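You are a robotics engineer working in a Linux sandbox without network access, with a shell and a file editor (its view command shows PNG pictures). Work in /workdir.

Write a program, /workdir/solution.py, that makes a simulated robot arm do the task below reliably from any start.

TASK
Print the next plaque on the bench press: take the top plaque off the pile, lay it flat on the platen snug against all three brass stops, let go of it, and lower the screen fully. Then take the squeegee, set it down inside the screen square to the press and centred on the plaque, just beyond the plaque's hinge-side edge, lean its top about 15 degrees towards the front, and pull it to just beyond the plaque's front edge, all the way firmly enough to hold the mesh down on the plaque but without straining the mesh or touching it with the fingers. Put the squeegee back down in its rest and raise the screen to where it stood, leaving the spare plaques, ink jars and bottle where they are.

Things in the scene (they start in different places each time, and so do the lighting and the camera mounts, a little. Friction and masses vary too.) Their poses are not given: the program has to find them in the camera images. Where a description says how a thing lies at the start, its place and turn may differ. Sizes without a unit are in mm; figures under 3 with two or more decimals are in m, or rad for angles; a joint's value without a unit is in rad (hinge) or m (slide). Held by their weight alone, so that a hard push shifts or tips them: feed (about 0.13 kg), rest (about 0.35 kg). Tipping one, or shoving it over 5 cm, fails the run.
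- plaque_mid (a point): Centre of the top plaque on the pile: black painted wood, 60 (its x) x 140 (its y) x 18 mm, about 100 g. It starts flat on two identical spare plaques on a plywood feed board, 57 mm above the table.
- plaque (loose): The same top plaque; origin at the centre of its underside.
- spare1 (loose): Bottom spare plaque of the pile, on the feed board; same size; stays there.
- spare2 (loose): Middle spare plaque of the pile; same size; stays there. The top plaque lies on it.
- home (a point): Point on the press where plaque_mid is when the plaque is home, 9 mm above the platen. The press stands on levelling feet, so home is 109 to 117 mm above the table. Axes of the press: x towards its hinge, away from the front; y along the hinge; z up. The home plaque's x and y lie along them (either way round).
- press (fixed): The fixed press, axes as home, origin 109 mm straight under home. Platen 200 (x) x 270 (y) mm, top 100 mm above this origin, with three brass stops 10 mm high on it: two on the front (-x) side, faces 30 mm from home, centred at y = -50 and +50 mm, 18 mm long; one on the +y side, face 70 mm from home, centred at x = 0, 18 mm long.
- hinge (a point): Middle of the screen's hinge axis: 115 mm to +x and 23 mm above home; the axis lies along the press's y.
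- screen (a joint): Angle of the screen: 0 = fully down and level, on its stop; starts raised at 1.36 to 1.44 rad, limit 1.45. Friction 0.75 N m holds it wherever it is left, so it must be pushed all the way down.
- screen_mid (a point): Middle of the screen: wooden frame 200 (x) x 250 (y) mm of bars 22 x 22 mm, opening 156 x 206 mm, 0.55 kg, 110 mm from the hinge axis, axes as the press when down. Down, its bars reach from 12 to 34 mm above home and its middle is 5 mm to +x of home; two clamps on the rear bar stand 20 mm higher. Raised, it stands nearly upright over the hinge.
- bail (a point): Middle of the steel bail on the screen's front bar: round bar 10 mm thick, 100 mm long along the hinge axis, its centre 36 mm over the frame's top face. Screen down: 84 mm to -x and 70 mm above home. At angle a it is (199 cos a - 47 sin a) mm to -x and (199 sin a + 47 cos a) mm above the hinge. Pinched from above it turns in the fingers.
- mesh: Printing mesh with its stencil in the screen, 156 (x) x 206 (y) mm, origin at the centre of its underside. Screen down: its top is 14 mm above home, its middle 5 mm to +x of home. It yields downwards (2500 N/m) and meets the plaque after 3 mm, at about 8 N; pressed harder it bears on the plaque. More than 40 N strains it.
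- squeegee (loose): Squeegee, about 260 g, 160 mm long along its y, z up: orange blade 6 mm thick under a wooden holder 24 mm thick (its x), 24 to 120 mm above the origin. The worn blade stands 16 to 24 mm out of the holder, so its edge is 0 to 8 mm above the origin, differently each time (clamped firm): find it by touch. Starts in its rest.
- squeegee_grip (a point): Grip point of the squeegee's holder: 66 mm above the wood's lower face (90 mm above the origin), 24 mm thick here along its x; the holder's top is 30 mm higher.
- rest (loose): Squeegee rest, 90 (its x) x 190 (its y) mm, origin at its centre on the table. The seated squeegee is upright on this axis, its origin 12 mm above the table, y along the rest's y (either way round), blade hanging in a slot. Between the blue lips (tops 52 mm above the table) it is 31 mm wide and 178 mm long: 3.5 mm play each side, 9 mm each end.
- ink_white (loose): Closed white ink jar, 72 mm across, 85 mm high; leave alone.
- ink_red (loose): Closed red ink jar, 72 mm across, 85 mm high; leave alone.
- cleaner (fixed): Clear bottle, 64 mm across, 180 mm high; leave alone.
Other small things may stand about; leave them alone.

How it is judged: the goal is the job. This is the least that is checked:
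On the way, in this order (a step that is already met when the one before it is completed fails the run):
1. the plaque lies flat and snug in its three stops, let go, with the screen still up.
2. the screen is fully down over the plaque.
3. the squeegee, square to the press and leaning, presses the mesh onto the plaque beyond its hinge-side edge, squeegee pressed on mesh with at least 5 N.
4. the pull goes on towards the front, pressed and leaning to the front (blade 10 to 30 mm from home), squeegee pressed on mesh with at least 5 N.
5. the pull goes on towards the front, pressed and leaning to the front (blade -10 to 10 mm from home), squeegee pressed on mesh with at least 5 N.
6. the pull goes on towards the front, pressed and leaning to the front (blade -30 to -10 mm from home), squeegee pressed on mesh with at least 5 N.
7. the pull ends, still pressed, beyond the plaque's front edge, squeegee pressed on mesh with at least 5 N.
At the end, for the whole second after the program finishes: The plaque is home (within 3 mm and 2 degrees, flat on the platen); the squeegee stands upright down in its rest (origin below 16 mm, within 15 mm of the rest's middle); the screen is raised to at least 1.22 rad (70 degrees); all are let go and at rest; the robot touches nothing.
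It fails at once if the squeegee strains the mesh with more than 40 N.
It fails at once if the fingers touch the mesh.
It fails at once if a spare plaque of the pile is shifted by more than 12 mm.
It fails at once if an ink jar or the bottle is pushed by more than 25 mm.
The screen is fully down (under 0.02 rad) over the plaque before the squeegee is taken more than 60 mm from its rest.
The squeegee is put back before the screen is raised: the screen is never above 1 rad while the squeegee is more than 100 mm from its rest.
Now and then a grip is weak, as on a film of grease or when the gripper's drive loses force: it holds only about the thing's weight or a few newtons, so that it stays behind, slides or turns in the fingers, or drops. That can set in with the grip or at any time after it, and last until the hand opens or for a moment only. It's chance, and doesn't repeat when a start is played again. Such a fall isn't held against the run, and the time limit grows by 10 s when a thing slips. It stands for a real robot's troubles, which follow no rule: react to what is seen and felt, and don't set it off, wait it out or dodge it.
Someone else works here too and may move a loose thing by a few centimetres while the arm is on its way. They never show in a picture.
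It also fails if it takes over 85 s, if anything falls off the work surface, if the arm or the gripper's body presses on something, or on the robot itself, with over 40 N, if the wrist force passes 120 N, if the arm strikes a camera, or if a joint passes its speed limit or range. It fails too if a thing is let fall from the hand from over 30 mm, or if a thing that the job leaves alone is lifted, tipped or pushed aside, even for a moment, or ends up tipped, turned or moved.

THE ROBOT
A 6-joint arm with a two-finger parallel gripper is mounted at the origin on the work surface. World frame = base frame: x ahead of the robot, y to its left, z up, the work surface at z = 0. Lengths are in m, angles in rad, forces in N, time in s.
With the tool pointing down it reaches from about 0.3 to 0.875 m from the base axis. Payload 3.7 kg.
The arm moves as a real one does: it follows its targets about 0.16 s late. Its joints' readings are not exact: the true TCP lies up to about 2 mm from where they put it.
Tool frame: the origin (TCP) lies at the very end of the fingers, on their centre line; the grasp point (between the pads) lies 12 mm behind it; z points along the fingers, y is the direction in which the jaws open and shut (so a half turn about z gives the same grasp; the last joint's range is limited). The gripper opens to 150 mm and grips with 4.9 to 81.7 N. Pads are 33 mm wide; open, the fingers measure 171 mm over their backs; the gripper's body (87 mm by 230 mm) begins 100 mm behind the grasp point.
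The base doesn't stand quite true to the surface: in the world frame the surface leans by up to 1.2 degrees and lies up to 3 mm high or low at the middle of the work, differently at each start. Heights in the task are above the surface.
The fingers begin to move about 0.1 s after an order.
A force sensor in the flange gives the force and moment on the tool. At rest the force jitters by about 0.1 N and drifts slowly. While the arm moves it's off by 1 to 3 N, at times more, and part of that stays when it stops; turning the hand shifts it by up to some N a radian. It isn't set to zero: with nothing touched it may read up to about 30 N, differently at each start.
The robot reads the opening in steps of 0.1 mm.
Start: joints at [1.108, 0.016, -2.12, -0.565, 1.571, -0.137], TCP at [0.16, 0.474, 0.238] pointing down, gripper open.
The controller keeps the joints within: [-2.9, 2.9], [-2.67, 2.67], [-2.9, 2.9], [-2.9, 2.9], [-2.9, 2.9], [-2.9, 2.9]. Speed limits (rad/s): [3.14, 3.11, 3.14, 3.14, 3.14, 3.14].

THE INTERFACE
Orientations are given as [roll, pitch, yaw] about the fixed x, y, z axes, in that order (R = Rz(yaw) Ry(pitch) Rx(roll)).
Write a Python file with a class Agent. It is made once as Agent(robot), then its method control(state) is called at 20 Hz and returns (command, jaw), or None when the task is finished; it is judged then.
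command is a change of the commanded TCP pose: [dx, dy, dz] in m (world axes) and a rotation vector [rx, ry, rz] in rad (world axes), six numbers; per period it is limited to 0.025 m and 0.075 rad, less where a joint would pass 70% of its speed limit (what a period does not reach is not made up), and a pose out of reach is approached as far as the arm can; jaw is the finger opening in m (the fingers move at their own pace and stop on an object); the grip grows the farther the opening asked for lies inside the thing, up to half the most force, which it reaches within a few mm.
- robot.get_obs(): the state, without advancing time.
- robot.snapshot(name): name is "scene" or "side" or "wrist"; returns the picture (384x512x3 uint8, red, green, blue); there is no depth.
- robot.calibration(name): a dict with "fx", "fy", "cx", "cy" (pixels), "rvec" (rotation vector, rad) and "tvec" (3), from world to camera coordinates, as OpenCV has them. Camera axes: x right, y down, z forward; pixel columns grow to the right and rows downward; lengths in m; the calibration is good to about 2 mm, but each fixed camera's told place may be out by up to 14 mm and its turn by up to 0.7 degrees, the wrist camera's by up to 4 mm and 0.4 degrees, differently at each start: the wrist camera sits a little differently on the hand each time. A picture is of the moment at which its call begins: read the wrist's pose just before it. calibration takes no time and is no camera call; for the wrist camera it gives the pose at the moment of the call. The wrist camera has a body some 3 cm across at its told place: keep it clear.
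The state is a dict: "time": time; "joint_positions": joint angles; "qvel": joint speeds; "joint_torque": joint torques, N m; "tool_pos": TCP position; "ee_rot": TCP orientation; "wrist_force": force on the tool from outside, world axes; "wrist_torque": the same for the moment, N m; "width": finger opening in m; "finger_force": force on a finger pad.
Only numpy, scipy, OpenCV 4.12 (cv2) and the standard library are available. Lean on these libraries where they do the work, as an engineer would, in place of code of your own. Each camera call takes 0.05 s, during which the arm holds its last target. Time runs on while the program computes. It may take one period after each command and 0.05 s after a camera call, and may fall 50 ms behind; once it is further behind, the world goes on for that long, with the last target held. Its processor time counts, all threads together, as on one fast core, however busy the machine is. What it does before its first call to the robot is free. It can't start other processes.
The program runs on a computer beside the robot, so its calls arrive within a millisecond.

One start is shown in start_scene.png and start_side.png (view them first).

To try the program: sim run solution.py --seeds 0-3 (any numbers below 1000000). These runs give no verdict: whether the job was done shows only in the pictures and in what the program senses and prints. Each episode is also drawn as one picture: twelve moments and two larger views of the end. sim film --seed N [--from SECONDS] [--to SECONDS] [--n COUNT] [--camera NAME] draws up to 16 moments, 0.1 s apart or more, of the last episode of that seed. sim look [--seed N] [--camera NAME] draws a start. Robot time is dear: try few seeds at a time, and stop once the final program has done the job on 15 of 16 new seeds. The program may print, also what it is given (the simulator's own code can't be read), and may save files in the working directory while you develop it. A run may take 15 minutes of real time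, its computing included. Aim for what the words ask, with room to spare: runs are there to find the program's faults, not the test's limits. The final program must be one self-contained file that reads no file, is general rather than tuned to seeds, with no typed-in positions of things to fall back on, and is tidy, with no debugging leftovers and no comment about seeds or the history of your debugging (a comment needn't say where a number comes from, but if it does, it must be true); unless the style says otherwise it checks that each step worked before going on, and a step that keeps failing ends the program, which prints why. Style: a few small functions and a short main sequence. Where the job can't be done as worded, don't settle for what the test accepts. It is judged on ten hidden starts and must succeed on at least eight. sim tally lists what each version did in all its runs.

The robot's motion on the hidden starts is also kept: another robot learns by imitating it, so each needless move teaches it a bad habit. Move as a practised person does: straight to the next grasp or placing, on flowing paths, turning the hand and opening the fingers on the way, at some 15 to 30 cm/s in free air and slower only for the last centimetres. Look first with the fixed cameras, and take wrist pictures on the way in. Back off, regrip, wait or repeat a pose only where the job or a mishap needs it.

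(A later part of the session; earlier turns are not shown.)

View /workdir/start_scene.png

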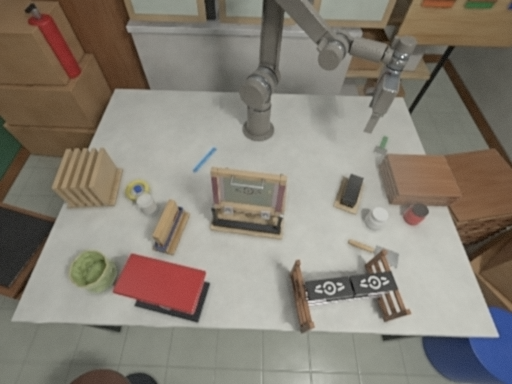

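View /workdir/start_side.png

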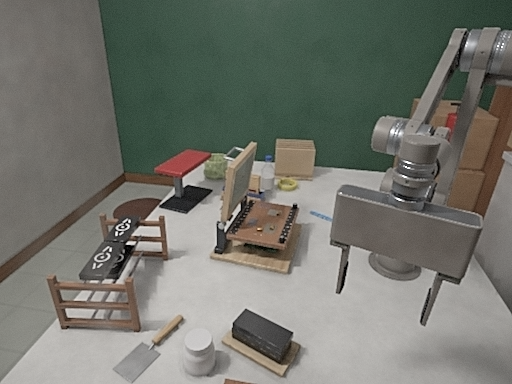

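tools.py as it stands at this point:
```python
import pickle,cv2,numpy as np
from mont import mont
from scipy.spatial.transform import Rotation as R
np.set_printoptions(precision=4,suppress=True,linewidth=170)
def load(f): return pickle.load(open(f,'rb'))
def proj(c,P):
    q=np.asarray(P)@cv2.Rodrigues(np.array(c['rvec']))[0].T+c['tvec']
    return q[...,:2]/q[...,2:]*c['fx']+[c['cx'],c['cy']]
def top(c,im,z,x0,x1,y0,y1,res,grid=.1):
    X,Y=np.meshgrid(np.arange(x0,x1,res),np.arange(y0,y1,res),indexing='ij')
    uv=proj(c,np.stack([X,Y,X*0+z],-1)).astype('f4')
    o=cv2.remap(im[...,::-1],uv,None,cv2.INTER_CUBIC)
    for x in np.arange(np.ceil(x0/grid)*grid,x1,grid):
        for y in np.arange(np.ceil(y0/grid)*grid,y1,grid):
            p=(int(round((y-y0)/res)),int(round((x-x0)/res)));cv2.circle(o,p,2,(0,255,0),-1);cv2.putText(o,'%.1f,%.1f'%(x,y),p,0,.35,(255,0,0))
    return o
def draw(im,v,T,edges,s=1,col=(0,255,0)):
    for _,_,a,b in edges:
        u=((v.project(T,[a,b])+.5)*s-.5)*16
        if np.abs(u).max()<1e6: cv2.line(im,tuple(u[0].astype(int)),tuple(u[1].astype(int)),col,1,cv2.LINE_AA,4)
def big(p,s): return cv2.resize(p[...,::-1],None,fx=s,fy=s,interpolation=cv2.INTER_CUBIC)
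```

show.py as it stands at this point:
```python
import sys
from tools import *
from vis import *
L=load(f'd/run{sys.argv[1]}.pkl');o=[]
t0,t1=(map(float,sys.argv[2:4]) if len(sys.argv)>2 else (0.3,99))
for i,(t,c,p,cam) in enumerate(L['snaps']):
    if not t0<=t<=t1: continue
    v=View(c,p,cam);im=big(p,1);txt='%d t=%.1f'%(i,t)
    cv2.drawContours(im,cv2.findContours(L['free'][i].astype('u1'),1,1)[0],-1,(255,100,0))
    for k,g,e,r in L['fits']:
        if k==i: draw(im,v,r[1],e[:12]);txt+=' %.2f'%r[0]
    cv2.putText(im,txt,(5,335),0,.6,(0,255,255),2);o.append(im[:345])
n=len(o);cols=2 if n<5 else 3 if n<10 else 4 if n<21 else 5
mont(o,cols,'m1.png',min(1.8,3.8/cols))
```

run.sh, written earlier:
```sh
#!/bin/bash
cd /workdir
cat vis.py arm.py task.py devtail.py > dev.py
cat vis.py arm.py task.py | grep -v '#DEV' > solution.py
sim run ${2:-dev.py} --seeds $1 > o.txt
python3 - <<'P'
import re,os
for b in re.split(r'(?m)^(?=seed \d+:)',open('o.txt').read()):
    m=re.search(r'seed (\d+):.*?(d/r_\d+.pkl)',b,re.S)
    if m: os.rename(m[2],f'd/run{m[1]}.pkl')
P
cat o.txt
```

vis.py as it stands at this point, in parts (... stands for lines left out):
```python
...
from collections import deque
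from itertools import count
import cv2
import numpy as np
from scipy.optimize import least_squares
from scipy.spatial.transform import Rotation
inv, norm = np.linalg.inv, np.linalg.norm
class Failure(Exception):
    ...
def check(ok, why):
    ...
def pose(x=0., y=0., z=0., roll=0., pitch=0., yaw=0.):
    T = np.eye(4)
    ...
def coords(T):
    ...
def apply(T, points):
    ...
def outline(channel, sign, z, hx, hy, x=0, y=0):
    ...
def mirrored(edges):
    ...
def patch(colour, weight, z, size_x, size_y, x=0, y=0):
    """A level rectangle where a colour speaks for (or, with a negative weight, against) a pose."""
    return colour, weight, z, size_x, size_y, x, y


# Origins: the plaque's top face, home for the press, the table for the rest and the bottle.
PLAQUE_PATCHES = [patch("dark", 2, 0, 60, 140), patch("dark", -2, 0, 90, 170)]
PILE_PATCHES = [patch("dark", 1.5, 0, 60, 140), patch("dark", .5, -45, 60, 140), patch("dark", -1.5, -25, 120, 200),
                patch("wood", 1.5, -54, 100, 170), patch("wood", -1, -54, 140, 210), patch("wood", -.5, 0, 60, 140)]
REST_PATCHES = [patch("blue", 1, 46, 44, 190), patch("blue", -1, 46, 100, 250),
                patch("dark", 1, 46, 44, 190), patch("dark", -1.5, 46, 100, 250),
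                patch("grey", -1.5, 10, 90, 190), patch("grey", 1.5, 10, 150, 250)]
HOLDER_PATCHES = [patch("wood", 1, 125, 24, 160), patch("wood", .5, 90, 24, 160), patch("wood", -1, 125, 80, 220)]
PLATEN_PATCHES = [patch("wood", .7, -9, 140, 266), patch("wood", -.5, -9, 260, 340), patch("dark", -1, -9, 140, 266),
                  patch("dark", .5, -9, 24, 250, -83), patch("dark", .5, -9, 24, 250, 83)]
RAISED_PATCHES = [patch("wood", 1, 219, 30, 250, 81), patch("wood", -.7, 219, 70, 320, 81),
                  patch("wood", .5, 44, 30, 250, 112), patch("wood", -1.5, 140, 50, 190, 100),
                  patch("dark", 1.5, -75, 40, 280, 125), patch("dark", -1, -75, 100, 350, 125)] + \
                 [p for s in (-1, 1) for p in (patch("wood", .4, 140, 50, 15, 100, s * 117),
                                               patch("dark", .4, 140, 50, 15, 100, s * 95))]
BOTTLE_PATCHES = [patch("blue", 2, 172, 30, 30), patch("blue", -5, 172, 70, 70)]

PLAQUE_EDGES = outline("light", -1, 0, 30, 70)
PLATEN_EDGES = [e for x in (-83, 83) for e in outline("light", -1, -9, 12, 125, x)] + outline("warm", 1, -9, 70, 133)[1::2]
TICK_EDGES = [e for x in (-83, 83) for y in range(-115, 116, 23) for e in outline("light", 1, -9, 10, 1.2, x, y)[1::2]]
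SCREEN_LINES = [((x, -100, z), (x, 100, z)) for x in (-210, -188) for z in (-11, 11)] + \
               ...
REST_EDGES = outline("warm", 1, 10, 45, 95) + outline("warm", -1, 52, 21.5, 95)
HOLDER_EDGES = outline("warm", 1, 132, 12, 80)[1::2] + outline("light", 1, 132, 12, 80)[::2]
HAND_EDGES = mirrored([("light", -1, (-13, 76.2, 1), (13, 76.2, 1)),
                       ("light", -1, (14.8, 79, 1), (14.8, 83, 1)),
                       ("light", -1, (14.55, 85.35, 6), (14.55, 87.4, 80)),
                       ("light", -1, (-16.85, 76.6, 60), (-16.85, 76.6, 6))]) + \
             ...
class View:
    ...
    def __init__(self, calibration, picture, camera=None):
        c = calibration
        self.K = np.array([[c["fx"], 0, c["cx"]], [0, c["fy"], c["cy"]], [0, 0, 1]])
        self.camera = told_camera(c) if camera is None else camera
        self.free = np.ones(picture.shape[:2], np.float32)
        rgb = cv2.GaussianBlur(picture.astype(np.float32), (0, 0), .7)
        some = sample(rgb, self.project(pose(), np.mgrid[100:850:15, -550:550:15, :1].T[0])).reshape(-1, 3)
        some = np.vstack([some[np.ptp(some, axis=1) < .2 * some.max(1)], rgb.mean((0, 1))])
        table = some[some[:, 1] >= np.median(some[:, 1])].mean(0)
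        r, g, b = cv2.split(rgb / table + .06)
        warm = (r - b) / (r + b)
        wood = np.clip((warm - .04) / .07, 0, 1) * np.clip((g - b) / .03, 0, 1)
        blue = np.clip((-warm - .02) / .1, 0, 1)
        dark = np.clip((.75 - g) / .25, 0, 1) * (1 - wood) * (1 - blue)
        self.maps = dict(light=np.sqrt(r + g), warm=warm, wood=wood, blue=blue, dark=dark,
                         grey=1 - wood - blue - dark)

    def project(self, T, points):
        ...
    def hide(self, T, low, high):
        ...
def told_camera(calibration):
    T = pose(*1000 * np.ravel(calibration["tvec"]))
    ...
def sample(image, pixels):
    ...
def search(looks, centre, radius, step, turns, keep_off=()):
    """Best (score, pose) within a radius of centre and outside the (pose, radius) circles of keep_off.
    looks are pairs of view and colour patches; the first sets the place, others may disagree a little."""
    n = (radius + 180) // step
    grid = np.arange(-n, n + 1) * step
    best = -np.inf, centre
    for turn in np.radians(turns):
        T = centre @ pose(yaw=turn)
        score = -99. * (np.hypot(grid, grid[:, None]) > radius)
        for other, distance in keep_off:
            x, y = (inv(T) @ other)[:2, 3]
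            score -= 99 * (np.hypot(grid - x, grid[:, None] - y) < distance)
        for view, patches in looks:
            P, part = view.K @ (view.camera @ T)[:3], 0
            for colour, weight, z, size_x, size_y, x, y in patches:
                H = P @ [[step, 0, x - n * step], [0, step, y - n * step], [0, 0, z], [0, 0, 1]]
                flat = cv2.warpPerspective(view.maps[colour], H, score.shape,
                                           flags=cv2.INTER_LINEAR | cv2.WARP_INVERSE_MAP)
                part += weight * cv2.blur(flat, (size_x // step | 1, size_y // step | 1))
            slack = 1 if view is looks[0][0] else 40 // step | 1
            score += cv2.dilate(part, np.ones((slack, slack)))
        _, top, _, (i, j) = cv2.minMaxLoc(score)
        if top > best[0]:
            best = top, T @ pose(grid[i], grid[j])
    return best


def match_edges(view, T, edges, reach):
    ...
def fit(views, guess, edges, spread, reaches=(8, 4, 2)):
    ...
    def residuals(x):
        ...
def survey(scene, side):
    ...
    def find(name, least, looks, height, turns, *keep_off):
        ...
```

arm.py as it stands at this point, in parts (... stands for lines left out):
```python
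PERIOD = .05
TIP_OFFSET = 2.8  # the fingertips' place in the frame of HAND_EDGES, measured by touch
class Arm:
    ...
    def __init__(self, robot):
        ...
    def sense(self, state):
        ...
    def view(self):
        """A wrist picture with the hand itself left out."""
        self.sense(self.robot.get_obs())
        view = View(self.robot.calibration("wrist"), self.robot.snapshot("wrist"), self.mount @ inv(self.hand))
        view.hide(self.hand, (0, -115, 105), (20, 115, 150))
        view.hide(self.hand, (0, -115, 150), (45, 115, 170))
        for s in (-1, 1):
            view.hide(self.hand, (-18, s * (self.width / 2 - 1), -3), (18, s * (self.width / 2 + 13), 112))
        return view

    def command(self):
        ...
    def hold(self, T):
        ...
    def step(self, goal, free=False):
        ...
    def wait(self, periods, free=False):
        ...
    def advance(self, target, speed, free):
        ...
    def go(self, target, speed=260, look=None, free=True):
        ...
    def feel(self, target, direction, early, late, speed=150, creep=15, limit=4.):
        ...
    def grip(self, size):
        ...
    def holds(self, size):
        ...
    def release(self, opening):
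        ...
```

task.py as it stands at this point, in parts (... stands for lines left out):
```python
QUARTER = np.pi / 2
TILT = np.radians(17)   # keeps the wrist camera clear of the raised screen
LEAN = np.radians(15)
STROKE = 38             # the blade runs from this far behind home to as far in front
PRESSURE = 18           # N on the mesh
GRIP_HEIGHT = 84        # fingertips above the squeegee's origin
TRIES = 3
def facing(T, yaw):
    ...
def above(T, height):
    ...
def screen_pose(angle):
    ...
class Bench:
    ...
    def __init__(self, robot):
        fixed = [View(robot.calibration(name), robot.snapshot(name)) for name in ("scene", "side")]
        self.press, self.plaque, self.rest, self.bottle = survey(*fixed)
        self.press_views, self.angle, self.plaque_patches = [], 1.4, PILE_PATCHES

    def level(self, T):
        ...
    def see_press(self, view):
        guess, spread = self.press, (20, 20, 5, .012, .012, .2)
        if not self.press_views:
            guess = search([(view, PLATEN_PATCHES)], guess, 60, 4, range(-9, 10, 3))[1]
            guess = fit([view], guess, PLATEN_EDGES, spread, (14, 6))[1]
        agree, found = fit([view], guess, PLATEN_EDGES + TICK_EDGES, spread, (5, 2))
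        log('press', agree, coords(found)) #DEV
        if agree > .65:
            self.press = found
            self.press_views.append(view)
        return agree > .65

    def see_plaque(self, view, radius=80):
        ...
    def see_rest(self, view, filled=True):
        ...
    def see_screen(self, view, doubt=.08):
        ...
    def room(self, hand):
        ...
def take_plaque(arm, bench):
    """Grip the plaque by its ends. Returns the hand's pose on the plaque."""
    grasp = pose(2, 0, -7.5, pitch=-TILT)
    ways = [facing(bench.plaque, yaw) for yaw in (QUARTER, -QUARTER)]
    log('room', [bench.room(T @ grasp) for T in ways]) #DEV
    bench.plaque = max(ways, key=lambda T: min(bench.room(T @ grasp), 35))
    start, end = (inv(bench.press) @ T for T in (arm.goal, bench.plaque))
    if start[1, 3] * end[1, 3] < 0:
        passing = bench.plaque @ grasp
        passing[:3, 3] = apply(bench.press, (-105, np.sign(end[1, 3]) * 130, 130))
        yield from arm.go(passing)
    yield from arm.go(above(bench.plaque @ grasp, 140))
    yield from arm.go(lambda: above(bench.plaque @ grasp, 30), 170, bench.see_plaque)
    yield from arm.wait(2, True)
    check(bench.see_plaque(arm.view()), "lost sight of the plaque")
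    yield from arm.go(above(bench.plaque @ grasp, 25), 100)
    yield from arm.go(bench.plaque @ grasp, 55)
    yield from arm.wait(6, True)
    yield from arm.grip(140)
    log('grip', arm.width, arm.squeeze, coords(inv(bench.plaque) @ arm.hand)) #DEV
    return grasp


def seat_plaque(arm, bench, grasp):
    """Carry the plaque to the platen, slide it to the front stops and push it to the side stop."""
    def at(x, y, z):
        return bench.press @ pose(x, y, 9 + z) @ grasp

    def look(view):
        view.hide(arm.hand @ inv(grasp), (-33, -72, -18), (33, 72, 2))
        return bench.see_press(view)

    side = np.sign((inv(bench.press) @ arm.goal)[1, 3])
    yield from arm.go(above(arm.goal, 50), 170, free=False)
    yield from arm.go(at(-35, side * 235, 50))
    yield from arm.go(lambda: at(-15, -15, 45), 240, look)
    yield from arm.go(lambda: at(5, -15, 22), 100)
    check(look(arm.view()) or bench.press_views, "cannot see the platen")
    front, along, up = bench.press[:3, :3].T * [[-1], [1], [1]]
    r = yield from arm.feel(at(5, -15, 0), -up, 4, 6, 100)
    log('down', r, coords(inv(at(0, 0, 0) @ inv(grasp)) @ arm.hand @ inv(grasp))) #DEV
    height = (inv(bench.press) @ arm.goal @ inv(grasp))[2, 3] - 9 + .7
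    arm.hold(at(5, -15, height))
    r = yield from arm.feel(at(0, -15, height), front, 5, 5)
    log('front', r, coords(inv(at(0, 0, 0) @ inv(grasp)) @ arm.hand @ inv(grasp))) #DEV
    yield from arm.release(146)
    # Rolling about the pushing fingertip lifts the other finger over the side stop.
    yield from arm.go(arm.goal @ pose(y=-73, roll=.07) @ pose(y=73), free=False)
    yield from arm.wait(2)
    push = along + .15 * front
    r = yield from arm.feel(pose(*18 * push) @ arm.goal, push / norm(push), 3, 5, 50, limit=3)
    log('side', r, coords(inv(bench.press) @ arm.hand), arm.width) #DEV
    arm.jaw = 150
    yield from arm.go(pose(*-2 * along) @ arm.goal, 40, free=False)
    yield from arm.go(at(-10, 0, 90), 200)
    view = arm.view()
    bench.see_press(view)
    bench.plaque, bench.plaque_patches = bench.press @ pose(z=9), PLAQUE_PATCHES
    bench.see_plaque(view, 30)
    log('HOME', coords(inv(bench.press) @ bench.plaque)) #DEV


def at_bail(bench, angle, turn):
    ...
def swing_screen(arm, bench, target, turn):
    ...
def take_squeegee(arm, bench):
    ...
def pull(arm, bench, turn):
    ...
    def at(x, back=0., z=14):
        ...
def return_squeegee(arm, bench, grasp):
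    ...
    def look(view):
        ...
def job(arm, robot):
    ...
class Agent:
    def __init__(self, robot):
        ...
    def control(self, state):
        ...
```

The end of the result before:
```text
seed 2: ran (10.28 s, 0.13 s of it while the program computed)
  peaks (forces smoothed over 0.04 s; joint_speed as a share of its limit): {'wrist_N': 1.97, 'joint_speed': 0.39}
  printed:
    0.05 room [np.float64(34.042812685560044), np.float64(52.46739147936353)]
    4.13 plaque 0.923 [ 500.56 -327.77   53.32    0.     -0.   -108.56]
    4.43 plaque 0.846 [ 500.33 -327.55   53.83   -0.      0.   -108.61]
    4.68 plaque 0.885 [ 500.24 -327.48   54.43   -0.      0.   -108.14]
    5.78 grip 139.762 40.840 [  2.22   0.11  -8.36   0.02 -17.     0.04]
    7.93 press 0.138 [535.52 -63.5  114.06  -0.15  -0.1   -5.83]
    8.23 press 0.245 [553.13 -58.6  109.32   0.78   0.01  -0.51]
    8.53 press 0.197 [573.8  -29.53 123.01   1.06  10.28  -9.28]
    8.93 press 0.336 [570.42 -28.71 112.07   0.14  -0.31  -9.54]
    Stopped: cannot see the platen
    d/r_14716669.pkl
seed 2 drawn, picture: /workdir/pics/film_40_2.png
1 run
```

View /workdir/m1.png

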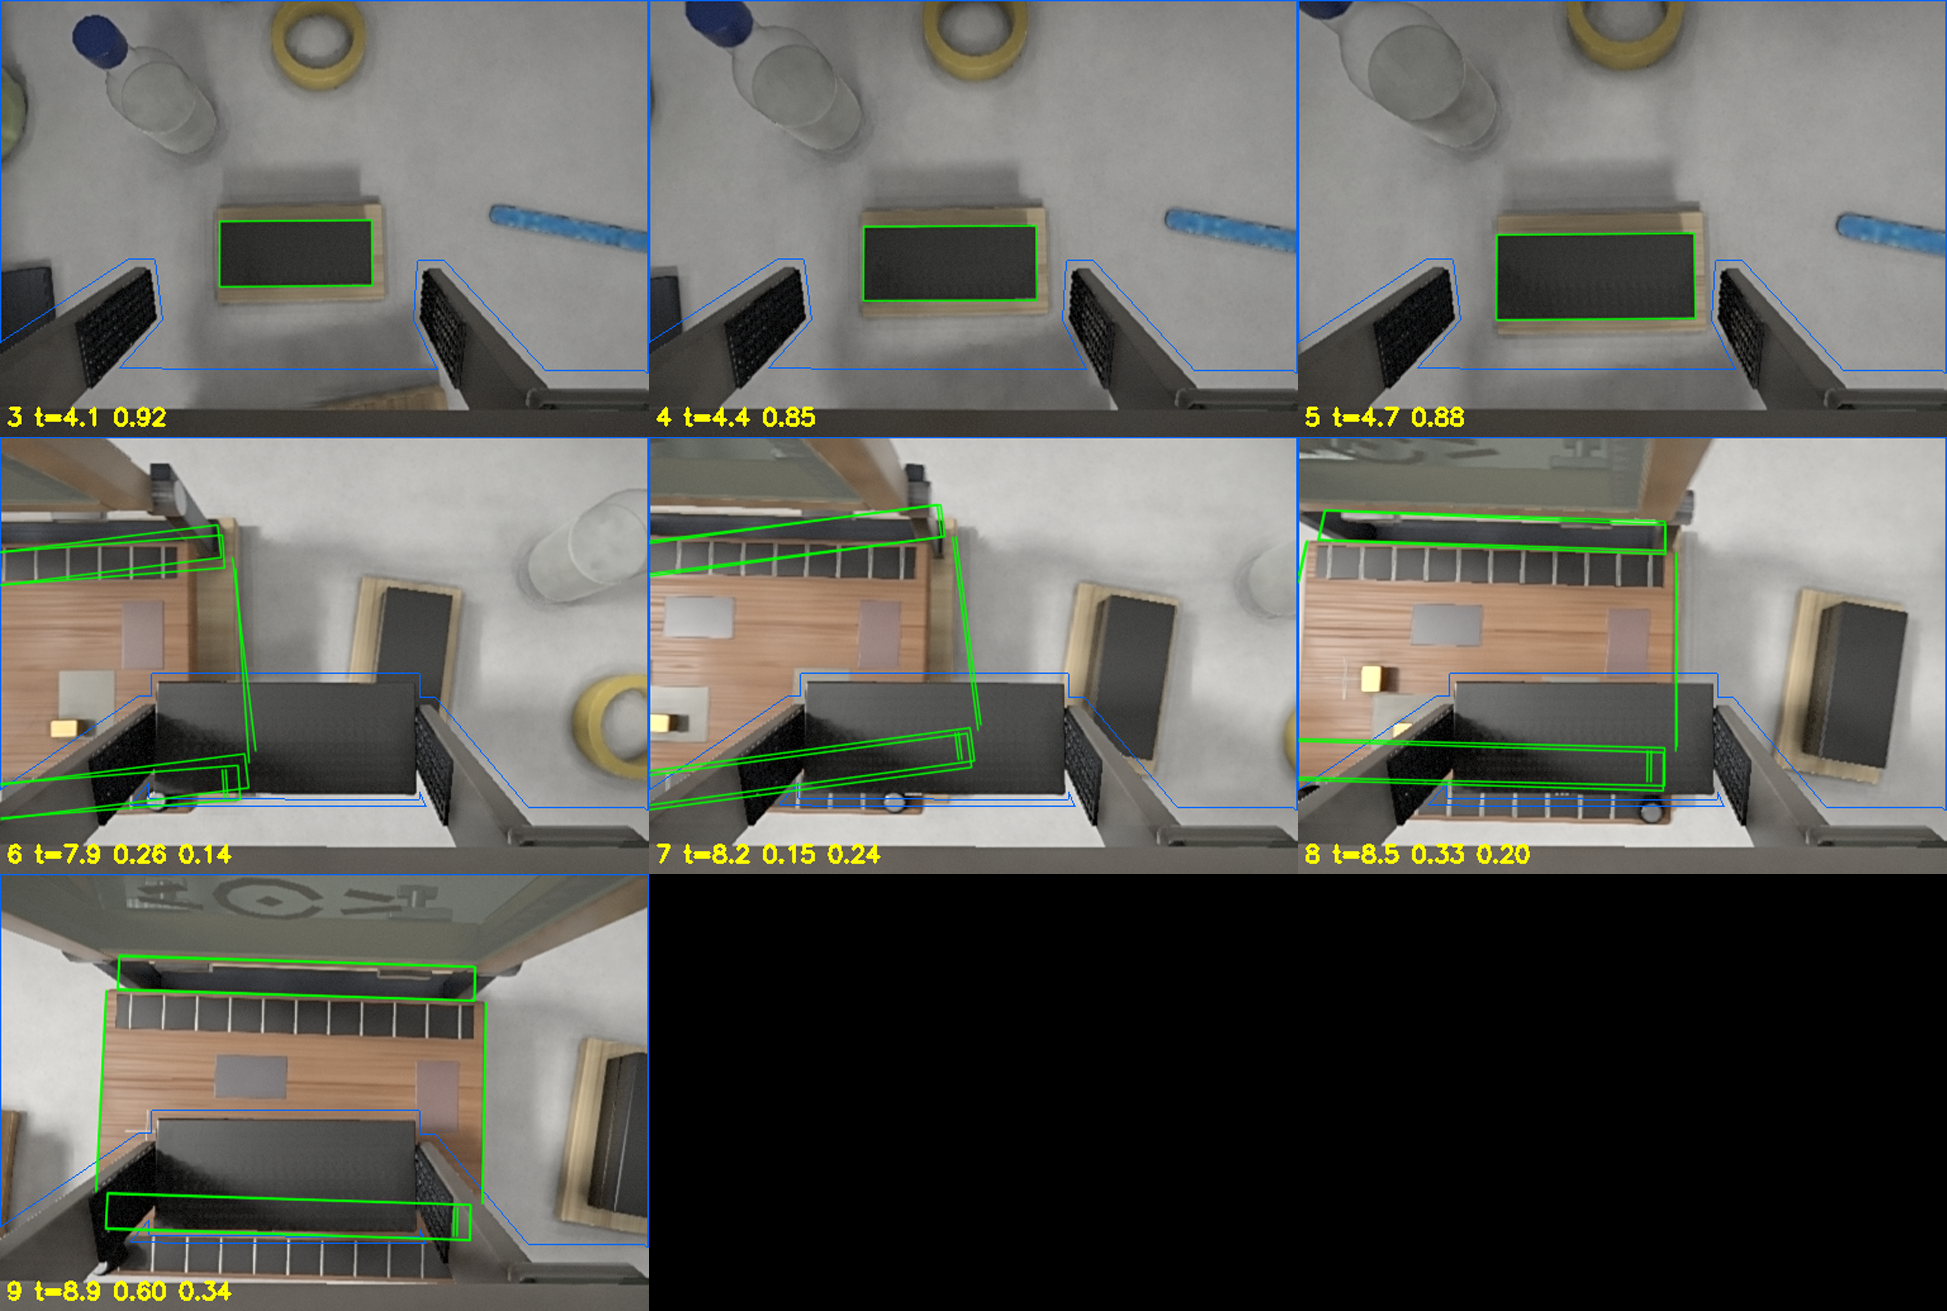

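```bash
cd /workdir; cat > ed.py <<'E'
def rep(f,*pairs):
    s=open(f).read()
    for a,b in zip(pairs[::2],pairs[1::2]):
        assert s.count(a)==1,(s.count(a),a)
        s=s.replace(a,b)
    open(f,'w').write(s)
def between(f,a,b,new):
    s=open(f).read();i=s.index(a);j=s.index(b,i) if b else len(s);open(f,'w').write(s[:i]+new+s[j:])
E
python3 - <<'E'
from ed import *
rep('vis.py','''        self.maps = dict(light=np.sqrt(r + g), warm=warm, wood=wood, blue=blue, dark=dark,
''','''        light = np.sqrt(r + g)
        ticks = np.clip((cv2.morphologyEx(light, cv2.MORPH_TOPHAT, np.ones((5, 5))) - .05) / .08, 0, 1) * (1 - wood)
        self.maps = dict(light=light, warm=warm, ticks=ticks, wood=wood, blue=blue, dark=dark,
''','''RAISED_PATCHES =''','''RULER_PATCHES = [patch("grey", -.5, -9, 190, 266), patch("dark", -.5, -9, 140, 266)] + \\
                [p for x in (-83, 83) for p in (patch("ticks", 5, -9, 24, 240, x), patch("wood", -.5, -9, 24, 250, x))]
RAISED_PATCHES =''',
'''    best = -np.inf, centre
''','''    maps = [{p[0]: view.maps[p[0]] * view.free for p in patches} for view, patches in looks]
    best = -np.inf, centre
''','''        for view, patches in looks:
''','''        for (view, patches), colours in zip(looks, maps):
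''','cv2.warpPerspective(view.maps[colour]','cv2.warpPerspective(colours[colour]')
rep('arm.py','''        view.hide(self.hand, (0, -115, 105), (20, 115, 150))
        view.hide(self.hand, (0, -115, 150), (45, 115, 170))
''','''        view.hide(self.hand, (0, -115, 151), (43.5, 115, 170))
''','''(18, s * (self.width / 2 + 13), 112))
''','''(18, s * (self.width / 2 + 13), 112))
            view.hide(self.hand, (-18, s * (self.width / 2 - 1), 107), (18, s * (self.width / 2 + 70), 140))
''')
between('task.py','''        guess, spread = self.press''','''        log('press\'''','''        guesses = [self.press]
        if not self.press_views:
            rough = search([(view, RULER_PATCHES)], self.press, 60, 4, range(-8, 9, 2))[1]
            guesses = [rough @ pose(y=y) for y in (-23, 0, 23)]
        fits = [fit([view], T, PLATEN_EDGES + TICK_EDGES, (20, 20, 5, .012, .012, .2), (11, 4, 2)) for T in guesses]
        agree, found = max(fits, key=lambda f: f[0])
''')
rep('task.py','grasp), 35))','grasp), 22))')
E
cat > t4.py <<'E'
from tools import *
from vis import *
import time;cv2.setNumThreads(1)
np.set_printoptions(precision=1)
L=load('d/run2.pkl')
for i in range(6,10):
    t,c,p,cam=L['snaps'][i];t0=time.time();v=View(c,p,cam);v.free=L['free'][i].astype('f4');t1=time.time()
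    r=search([(v,RULER_PATCHES)],pose(538,-5,113,yaw=-.1),60,4,range(-8,9,2))[1];t2=time.time();print(coords(r)*[1,1,1,57,57,57])
    for y in(-23,0,23):
        a,T=fit([v],r@pose(y=y),PLATEN_EDGES+TICK_EDGES,(20,20,5,.012,.012,.2),(11,4,2));print('  %.2f'%a,coords(T)*[1,1,1,57,57,57])
    print(t1-t0,t2-t1,time.time()-t2)
E
python3 t4.py
```

```text
[539.8 -21.4 113.    0.    0.   -7.7]
  0.63 [538.7 -47.2 113.3   0.3  -0.1  -9.4]
  0.78 [542.2 -24.8 113.5   0.2  -0.1  -9.2]
  0.71 [546.2  -1.8 113.2   0.2  -0.1  -9.3]
0.010960578918457031 0.009270429611206055 0.034548044204711914
[543.8 -21.9 113.    0.    0.   -7.7]
  0.65 [541.  -45.5 109.1   1.9   0.2  -9. ]
  0.71 [543.  -24.  113.1   1.    0.1  -9.1]
  0.63 [546.4  -1.5 114.    0.3  -0.2  -9.4]
0.008760929107666016 0.009553194046020508 0.03229975700378418
[543.2 -25.9 113.    0.    0.   -7.7]
  0.53 [539.1 -46.5 112.6   0.6  -0.1  -9.3]
  0.67 [543.1 -23.7 112.9   0.5   0.1  -9.2]
  0.65 [547.   -0.9 112.6   0.8   0.   -9.2]
0.0069196224212646484 0.009366273880004883 0.02939772605895996
[542.7 -29.9 113.    0.    0.   -7.7]
  0.65 [539.4 -47.5 112.3   0.8   0.1  -9.3]
  0.94 [543.1 -24.9 111.9   0.7  -0.3  -9.2]
  0.67 [546.7  -2.1 112.9   0.8   0.1  -9.3]
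0.006470918655395508 0.009060144424438477 0.028993606567382812
```

```bash
cd /workdir; python3 - <<'E'
from ed import *
rep('task.py','if not self.press_views:','if self.press_fit < .85:','self.press_views, self.angle, self.plaque_patches = [],','self.press_fit, self.angle, self.plaque_patches = 0,',
'''            self.press = found
            self.press_views.append(view)
''','''            self.press, self.press_fit = found, agree
''',' or bench.press_views','')
E
./run.sh 2; python3 show.py 2 8.6 99
```

View /workdir/m1.png

```text
seed 2: ran (38.38 s, 0.12 s of it while the program computed)
  peaks (forces smoothed over 0.04 s; joint_speed as a share of its limit): {'wrist_N': 37.35, 'joint_speed': 0.63}
  printed:
    0.05 room [np.float64(34.042812685560044), np.float64(52.46739147936353)]
    3.88 plaque 0.885 [ 500.79 -328.7    54.4     0.     -0.     71.47]
    4.17 plaque 0.923 [ 500.24 -328.45   53.38   -0.     -0.     71.64]
    4.42 plaque 1.000 [ 500.39 -328.58   54.26    0.     -0.     71.72]
    5.53 grip 139.762 40.850 [  1.68  -0.05  -8.49  -0.01 -16.98   0.01]
    7.38 press 0.829 [543.63 -24.41 112.96   1.02   0.08  -9.33]
    7.67 press 0.657 [541.77 -25.13 116.15  -0.08   0.27  -9.28]
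    8.32 press 0.908 [543.19 -24.84 112.35   0.6    0.01  -9.3 ]
    9.53 down True [  5.2  -15.19  -4.47   0.02  -0.06  -0.  ]
    9.82 front True [  5.31 -15.1   -4.39   0.02  -0.18   0.05]
    11.22 side True [  3.05   3.17   1.61   3.75 -17.    -0.05] 146.169
    11.72 press 0.892 [542.83 -24.86 113.26   0.71  -0.05  -9.3 ]
    11.72 plaque 0.865 [545.96 -26.21 120.33   0.71  -0.03 -10.86]
    11.72 HOME [ 3.31 -0.74  7.08 -0.    0.   -1.55]
    13.22 screen 1.380
    14.43 bail True 9.536 40.850
    16.98 shut True [-83.08   0.55  54.04  -0.11  -0.04  90.09] 9.536
    19.12 rest 0.594 [516.52 304.15  -2.27  -0.01  -0.71  77.02]
    19.43 rest 0.533 [516.1  303.85  -2.57  -0.01  -0.71  76.9 ]
    20.77 sq True 23.840 40.759 [ -0.15  -0.28  95.4    0.03  -0.04 -90.05]
    24.68 touch [-0.24 -0.95 -7.26 -0.2  -0.04 -0.  ]
    24.68    [ 41.06  -0.19   7.31   0.04 -15.2   -0.  ] [-1.25 -0.91  6.79  0.25 -0.12  0.  ]
    24.73    [ 41.71  -0.2    7.13   0.04 -15.28  -0.01] [-3.19 -0.94 11.41  0.29 -0.05  0.  ]
    24.77    [ 42.4   -0.19   7.11   0.04 -15.37  -0.  ] [-3.88 -0.24 14.14  0.32 -0.04  0.  ]
    24.82    [ 42.9   -0.19   7.09   0.04 -15.43  -0.  ] [-4.73 -0.51 15.53  0.31 -0.01  0.  ]
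    24.88    [ 43.22  -0.19   7.08   0.04 -15.47  -0.  ] [-3.99 -0.6  16.    0.31 -0.11  0.  ]
    24.93    [ 43.44  -0.21   7.09   0.04 -15.5   -0.01] [-4.03 -0.55 15.94  0.31 -0.1   0.01]
    24.98    [ 43.55  -0.21   7.08   0.04 -15.52  -0.01] [-4.34 -0.65 16.1   0.31 -0.04  0.01]
    25.02    [ 43.65  -0.2    7.09   0.04 -15.53  -0.01] [-4.67 -0.58 15.96  0.32  0.03  0.  ]
    25.07    [ 43.73  -0.21   7.11   0.04 -15.54  -0.  ] [-4.14 -0.69 15.77  0.33 -0.1   0.  ]
    25.12    [ 43.74  -0.21   7.09   0.04 -15.55  -0.01] [-3.91 -0.31 15.94  0.33 -0.13  0.01]
    25.18    [ 43.79  -0.2    7.11   0.04 -15.56  -0.01] [-4.76 -0.58 16.15  0.33  0.01  0.01]
    25.23    [ 43.77  -0.2    7.11   0.04 -15.56  -0.  ] [-4.47 -0.4  16.36  0.32 -0.12  0.01]
    25.27    [ 43.68  -0.19   7.09   0.04 -15.58  -0.  ] [-2.72 -0.7  16.75  0.3  -0.63  0.  ]
    25.32    [ 43.44  -0.19   7.05   0.04 -15.61  -0.  ] [ 2.32 -0.65 13.23  0.27 -1.95 -0.02]
    25.38    [ 42.69  -0.2    7.02   0.04 -15.63  -0.  ] [ 3.39 -0.61 13.33  0.27 -2.31 -0.03]
    25.43    [ 41.26  -0.17   7.05   0.04 -15.65  -0.  ] [ 3.73 -0.2  13.78  0.26 -2.34 -0.03]
    25.48    [ 39.18  -0.11   7.07   0.04 -15.67  -0.  ] [ 2.72 -0.72 14.61  0.26 -2.38 -0.03]
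    25.52    [ 36.67  -0.06   7.07   0.04 -15.68  -0.  ] [ 3.82 -0.7  15.25  0.27 -2.39 -0.03]
    25.57    [ 33.96  -0.01   7.07   0.04 -15.68  -0.  ] [ 4.04 -0.8  14.99  0.26 -2.42 -0.03]
    25.62    [ 31.16   0.04   7.08   0.04 -15.69  -0.01] [ 3.64 -0.11 14.82  0.26 -2.44 -0.02]
    25.68    [ 28.34   0.07   7.07   0.05 -15.7   -0.01] [ 4.33 -0.5  14.88  0.27 -2.48 -0.02]
    25.73    [ 25.5    0.09   7.09   0.05 -15.71  -0.02] [ 3.55 -0.34 14.95  0.27 -2.48 -0.01]
    25.77    [ 22.63   0.08   7.08   0.05 -15.72  -0.02] [ 4.03 -0.55 15.42  0.27 -2.52 -0.01]
    25.82    [ 19.78   0.15   7.08   0.06 -15.73  -0.02] [ 3.57 -0.38 15.74  0.29 -2.52 -0.01]
    25.88    [ 16.92   0.11   7.08   0.06 -15.74  -0.03] [ 4.36 -0.47 15.39  0.31 -2.53 -0.02]
    25.93    [ 14.06   0.1    7.07   0.06 -15.75  -0.03] [ 5.13 -0.27 15.58  0.3  -2.54 -0.02]
    25.98    [ 11.21   0.09   7.11   0.05 -15.76  -0.03] [ 4.55 -0.91 15.53  0.3  -2.57 -0.01]
    26.02    [  8.34   0.09   7.12   0.05 -15.77  -0.03] [ 4.26 -0.07 16.27  0.29 -2.6  -0.  ]
    26.07    [  5.48   0.11   7.13   0.05 -15.78  -0.03] [ 3.99 -0.87 16.42  0.31 -2.62 -0.02]
    26.12    [  2.57   0.09   7.08   0.05 -15.78  -0.03] [ 3.93 -0.98 16.21  0.31 -2.65 -0.01]
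    26.18    [ -0.28   0.12   7.11   0.05 -15.79  -0.03] [ 3.84 -0.99 16.03  0.31 -2.68 -0.02]
    26.23    [ -3.13   0.05   7.13   0.05 -15.8   -0.03] [ 3.62 -0.18 16.2   0.3  -2.7  -0.02]
    26.27    [ -6.01   0.09   7.14   0.05 -15.8   -0.03] [ 3.5  -0.66 15.92  0.29 -2.7  -0.02]
    26.32    [ -8.9    0.07   7.15   0.05 -15.81  -0.03] [ 3.34 -0.34 16.61  0.31 -2.73 -0.03]
    26.38    [-11.75   0.06   7.16   0.05 -15.82  -0.03] [ 4.2  -0.49 16.6   0.3  -2.78 -0.02]
    26.43    [-14.65   0.08   7.14   0.05 -15.82  -0.03] [ 4.44 -0.23 16.82  0.29 -2.78 -0.01]
    26.48    [-17.51   0.07   7.15   0.05 -15.83  -0.03] [ 5.19 -0.47 16.68  0.29 -2.79 -0.01]
    26.52    [-20.36   0.07   7.14   0.05 -15.83  -0.03] [ 4.46 -0.76 16.96  0.29 -2.81 -0.02]
    26.57    [-22.99   0.09   7.13   0.05 -15.84  -0.03] [ 4.57 -1.2  16.44  0.3  -2.8  -0.03]
    26.62    [-25.23   0.06   7.14   0.05 -15.84  -0.03] [ 4.28 -0.87 17.58  0.3  -2.81 -0.03]
    26.68    [-26.99   0.06   7.16   0.05 -15.85  -0.03] [ 4.35 -0.57 17.28  0.29 -2.79 -0.04]
    26.73    [-28.2    0.06   7.16   0.05 -15.85  -0.03] [ 3.56 -1.12 17.04  0.29 -2.8  -0.02]
    26.77    [-28.9    0.08   7.15   0.05 -15.85  -0.03] [ 4.31 -0.79 17.5   0.29 -2.81 -0.03]
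    26.82    [-29.24   0.08   7.15   0.05 -15.85  -0.03] [ 4.15 -0.86 17.84  0.29 -2.83 -0.02]
    26.88    [-29.37   0.05   7.15   0.05 -15.86  -0.03] [ 4.24 -0.97 17.68  0.3  -2.85 -0.02]
    27.77 rest 0.000 [576.92 253.6   -3.    -0.06  -0.71  80.9 ]
    28.07 rest 0.452 [518.01 302.83  -4.66  -0.01  -0.71  77.11]
    28.38 rest 0.472 [518.06 302.61  -0.87  -0.01  -0.73  76.6 ]
    28.82 rest 0.714 [517.06 304.1   -2.68  -0.01  -0.72  77.1 ]
    29.32 rest 0.711 [516.26 303.54  -2.96  -0.01  -0.71  77.15]
    30.48 seat True [-0.91 -0.61 -0.58  0.4  -0.17  0.24]
    31.32 rest 0.429 [516.32 303.9   -0.44  -0.02  -0.35  77.1 ]
    33.98 bail True 9.536 40.848
    37.02 screen 1.380
    d/r_14716669.pkl
seed 2 drawn, picture: /workdir/pics/film_41_2.png
1 run
```

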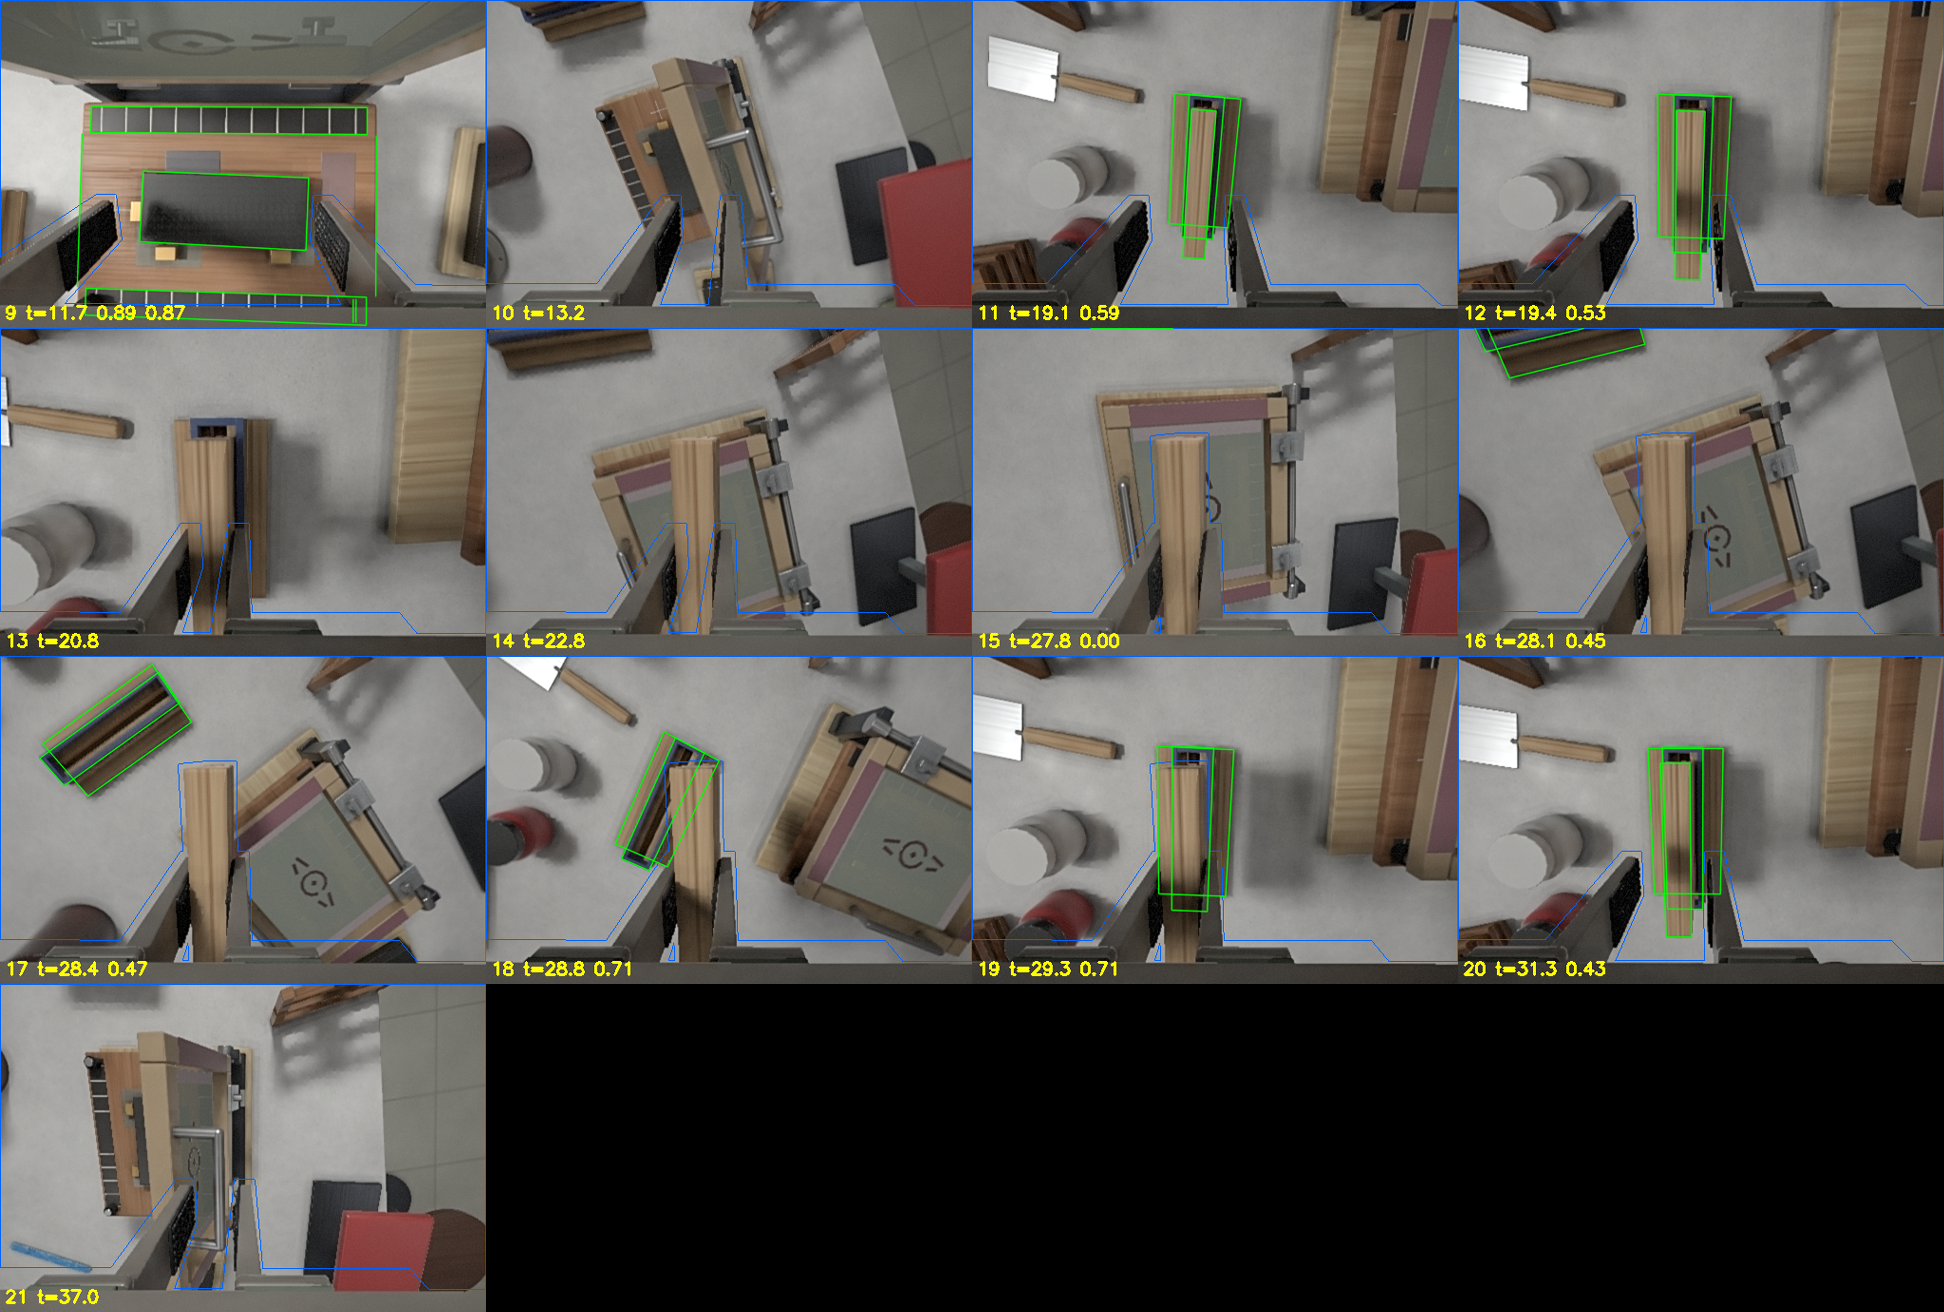

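```bash
cd /workdir; cat > plot.py <<'E'
import sys
from tools import *
rows=[]
for sd in sys.argv[1].split(','):
    L=np.array(load(f'd/run{sd}.pkl')['log']);F0=L[0,13:16].copy()
    if len(sys.argv)>2: L=L[(L[:,0]>float(sys.argv[2]))&(L[:,0]<float(sys.argv[3]))]
    t=L[:,0];W=1900
    def panel(Y,lo,hi,h,name,g):
        im=np.full((h,W,3),255,'u1');X=(t-t[0])/(t[-1]-t[0])*W
        for s in range(int(t[0])+1,int(t[-1])+1):
            x=int((s-t[0])/(t[-1]-t[0])*W);cv2.line(im,(x,0),(x,h),(225,)*3);cv2.putText(im,str(s),(x,h-4),0,.4,0)
        for v in range(lo,hi,g):
            y=int((hi-v)/(hi-lo)*h);cv2.line(im,(0,y),(W,y),(225,)*3);cv2.putText(im,str(v),(0,y),0,.4,0)
        for y,c in zip(Y,((0,0,255),(0,160,0),(255,0,0))): cv2.polylines(im,[np.c_[X,(hi-y)/(hi-lo)*h].astype('i4')],0,c,1,cv2.LINE_AA)
        cv2.putText(im,sd+' '+name,(40,15),0,.5,0);rows.append(im)
    panel((L[:,13:16]-F0).T,-40,40,280,'force',10)
    panel([np.linalg.norm(np.gradient(L[:,7:10],t,axis=0),axis=1),L[:,20],L[:,21]],0,350,200,'speed width squeeze',50)
cv2.imwrite('m2.png',np.vstack(rows))
E
python3 plot.py 2; sim film --seed 2 --from 23 --to 28 --n 6 --camera side
```

View /workdir/m2.png

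View /workdir/pics/film_41_2.png

```text
picture: /workdir/pics/part_0_2.png
```

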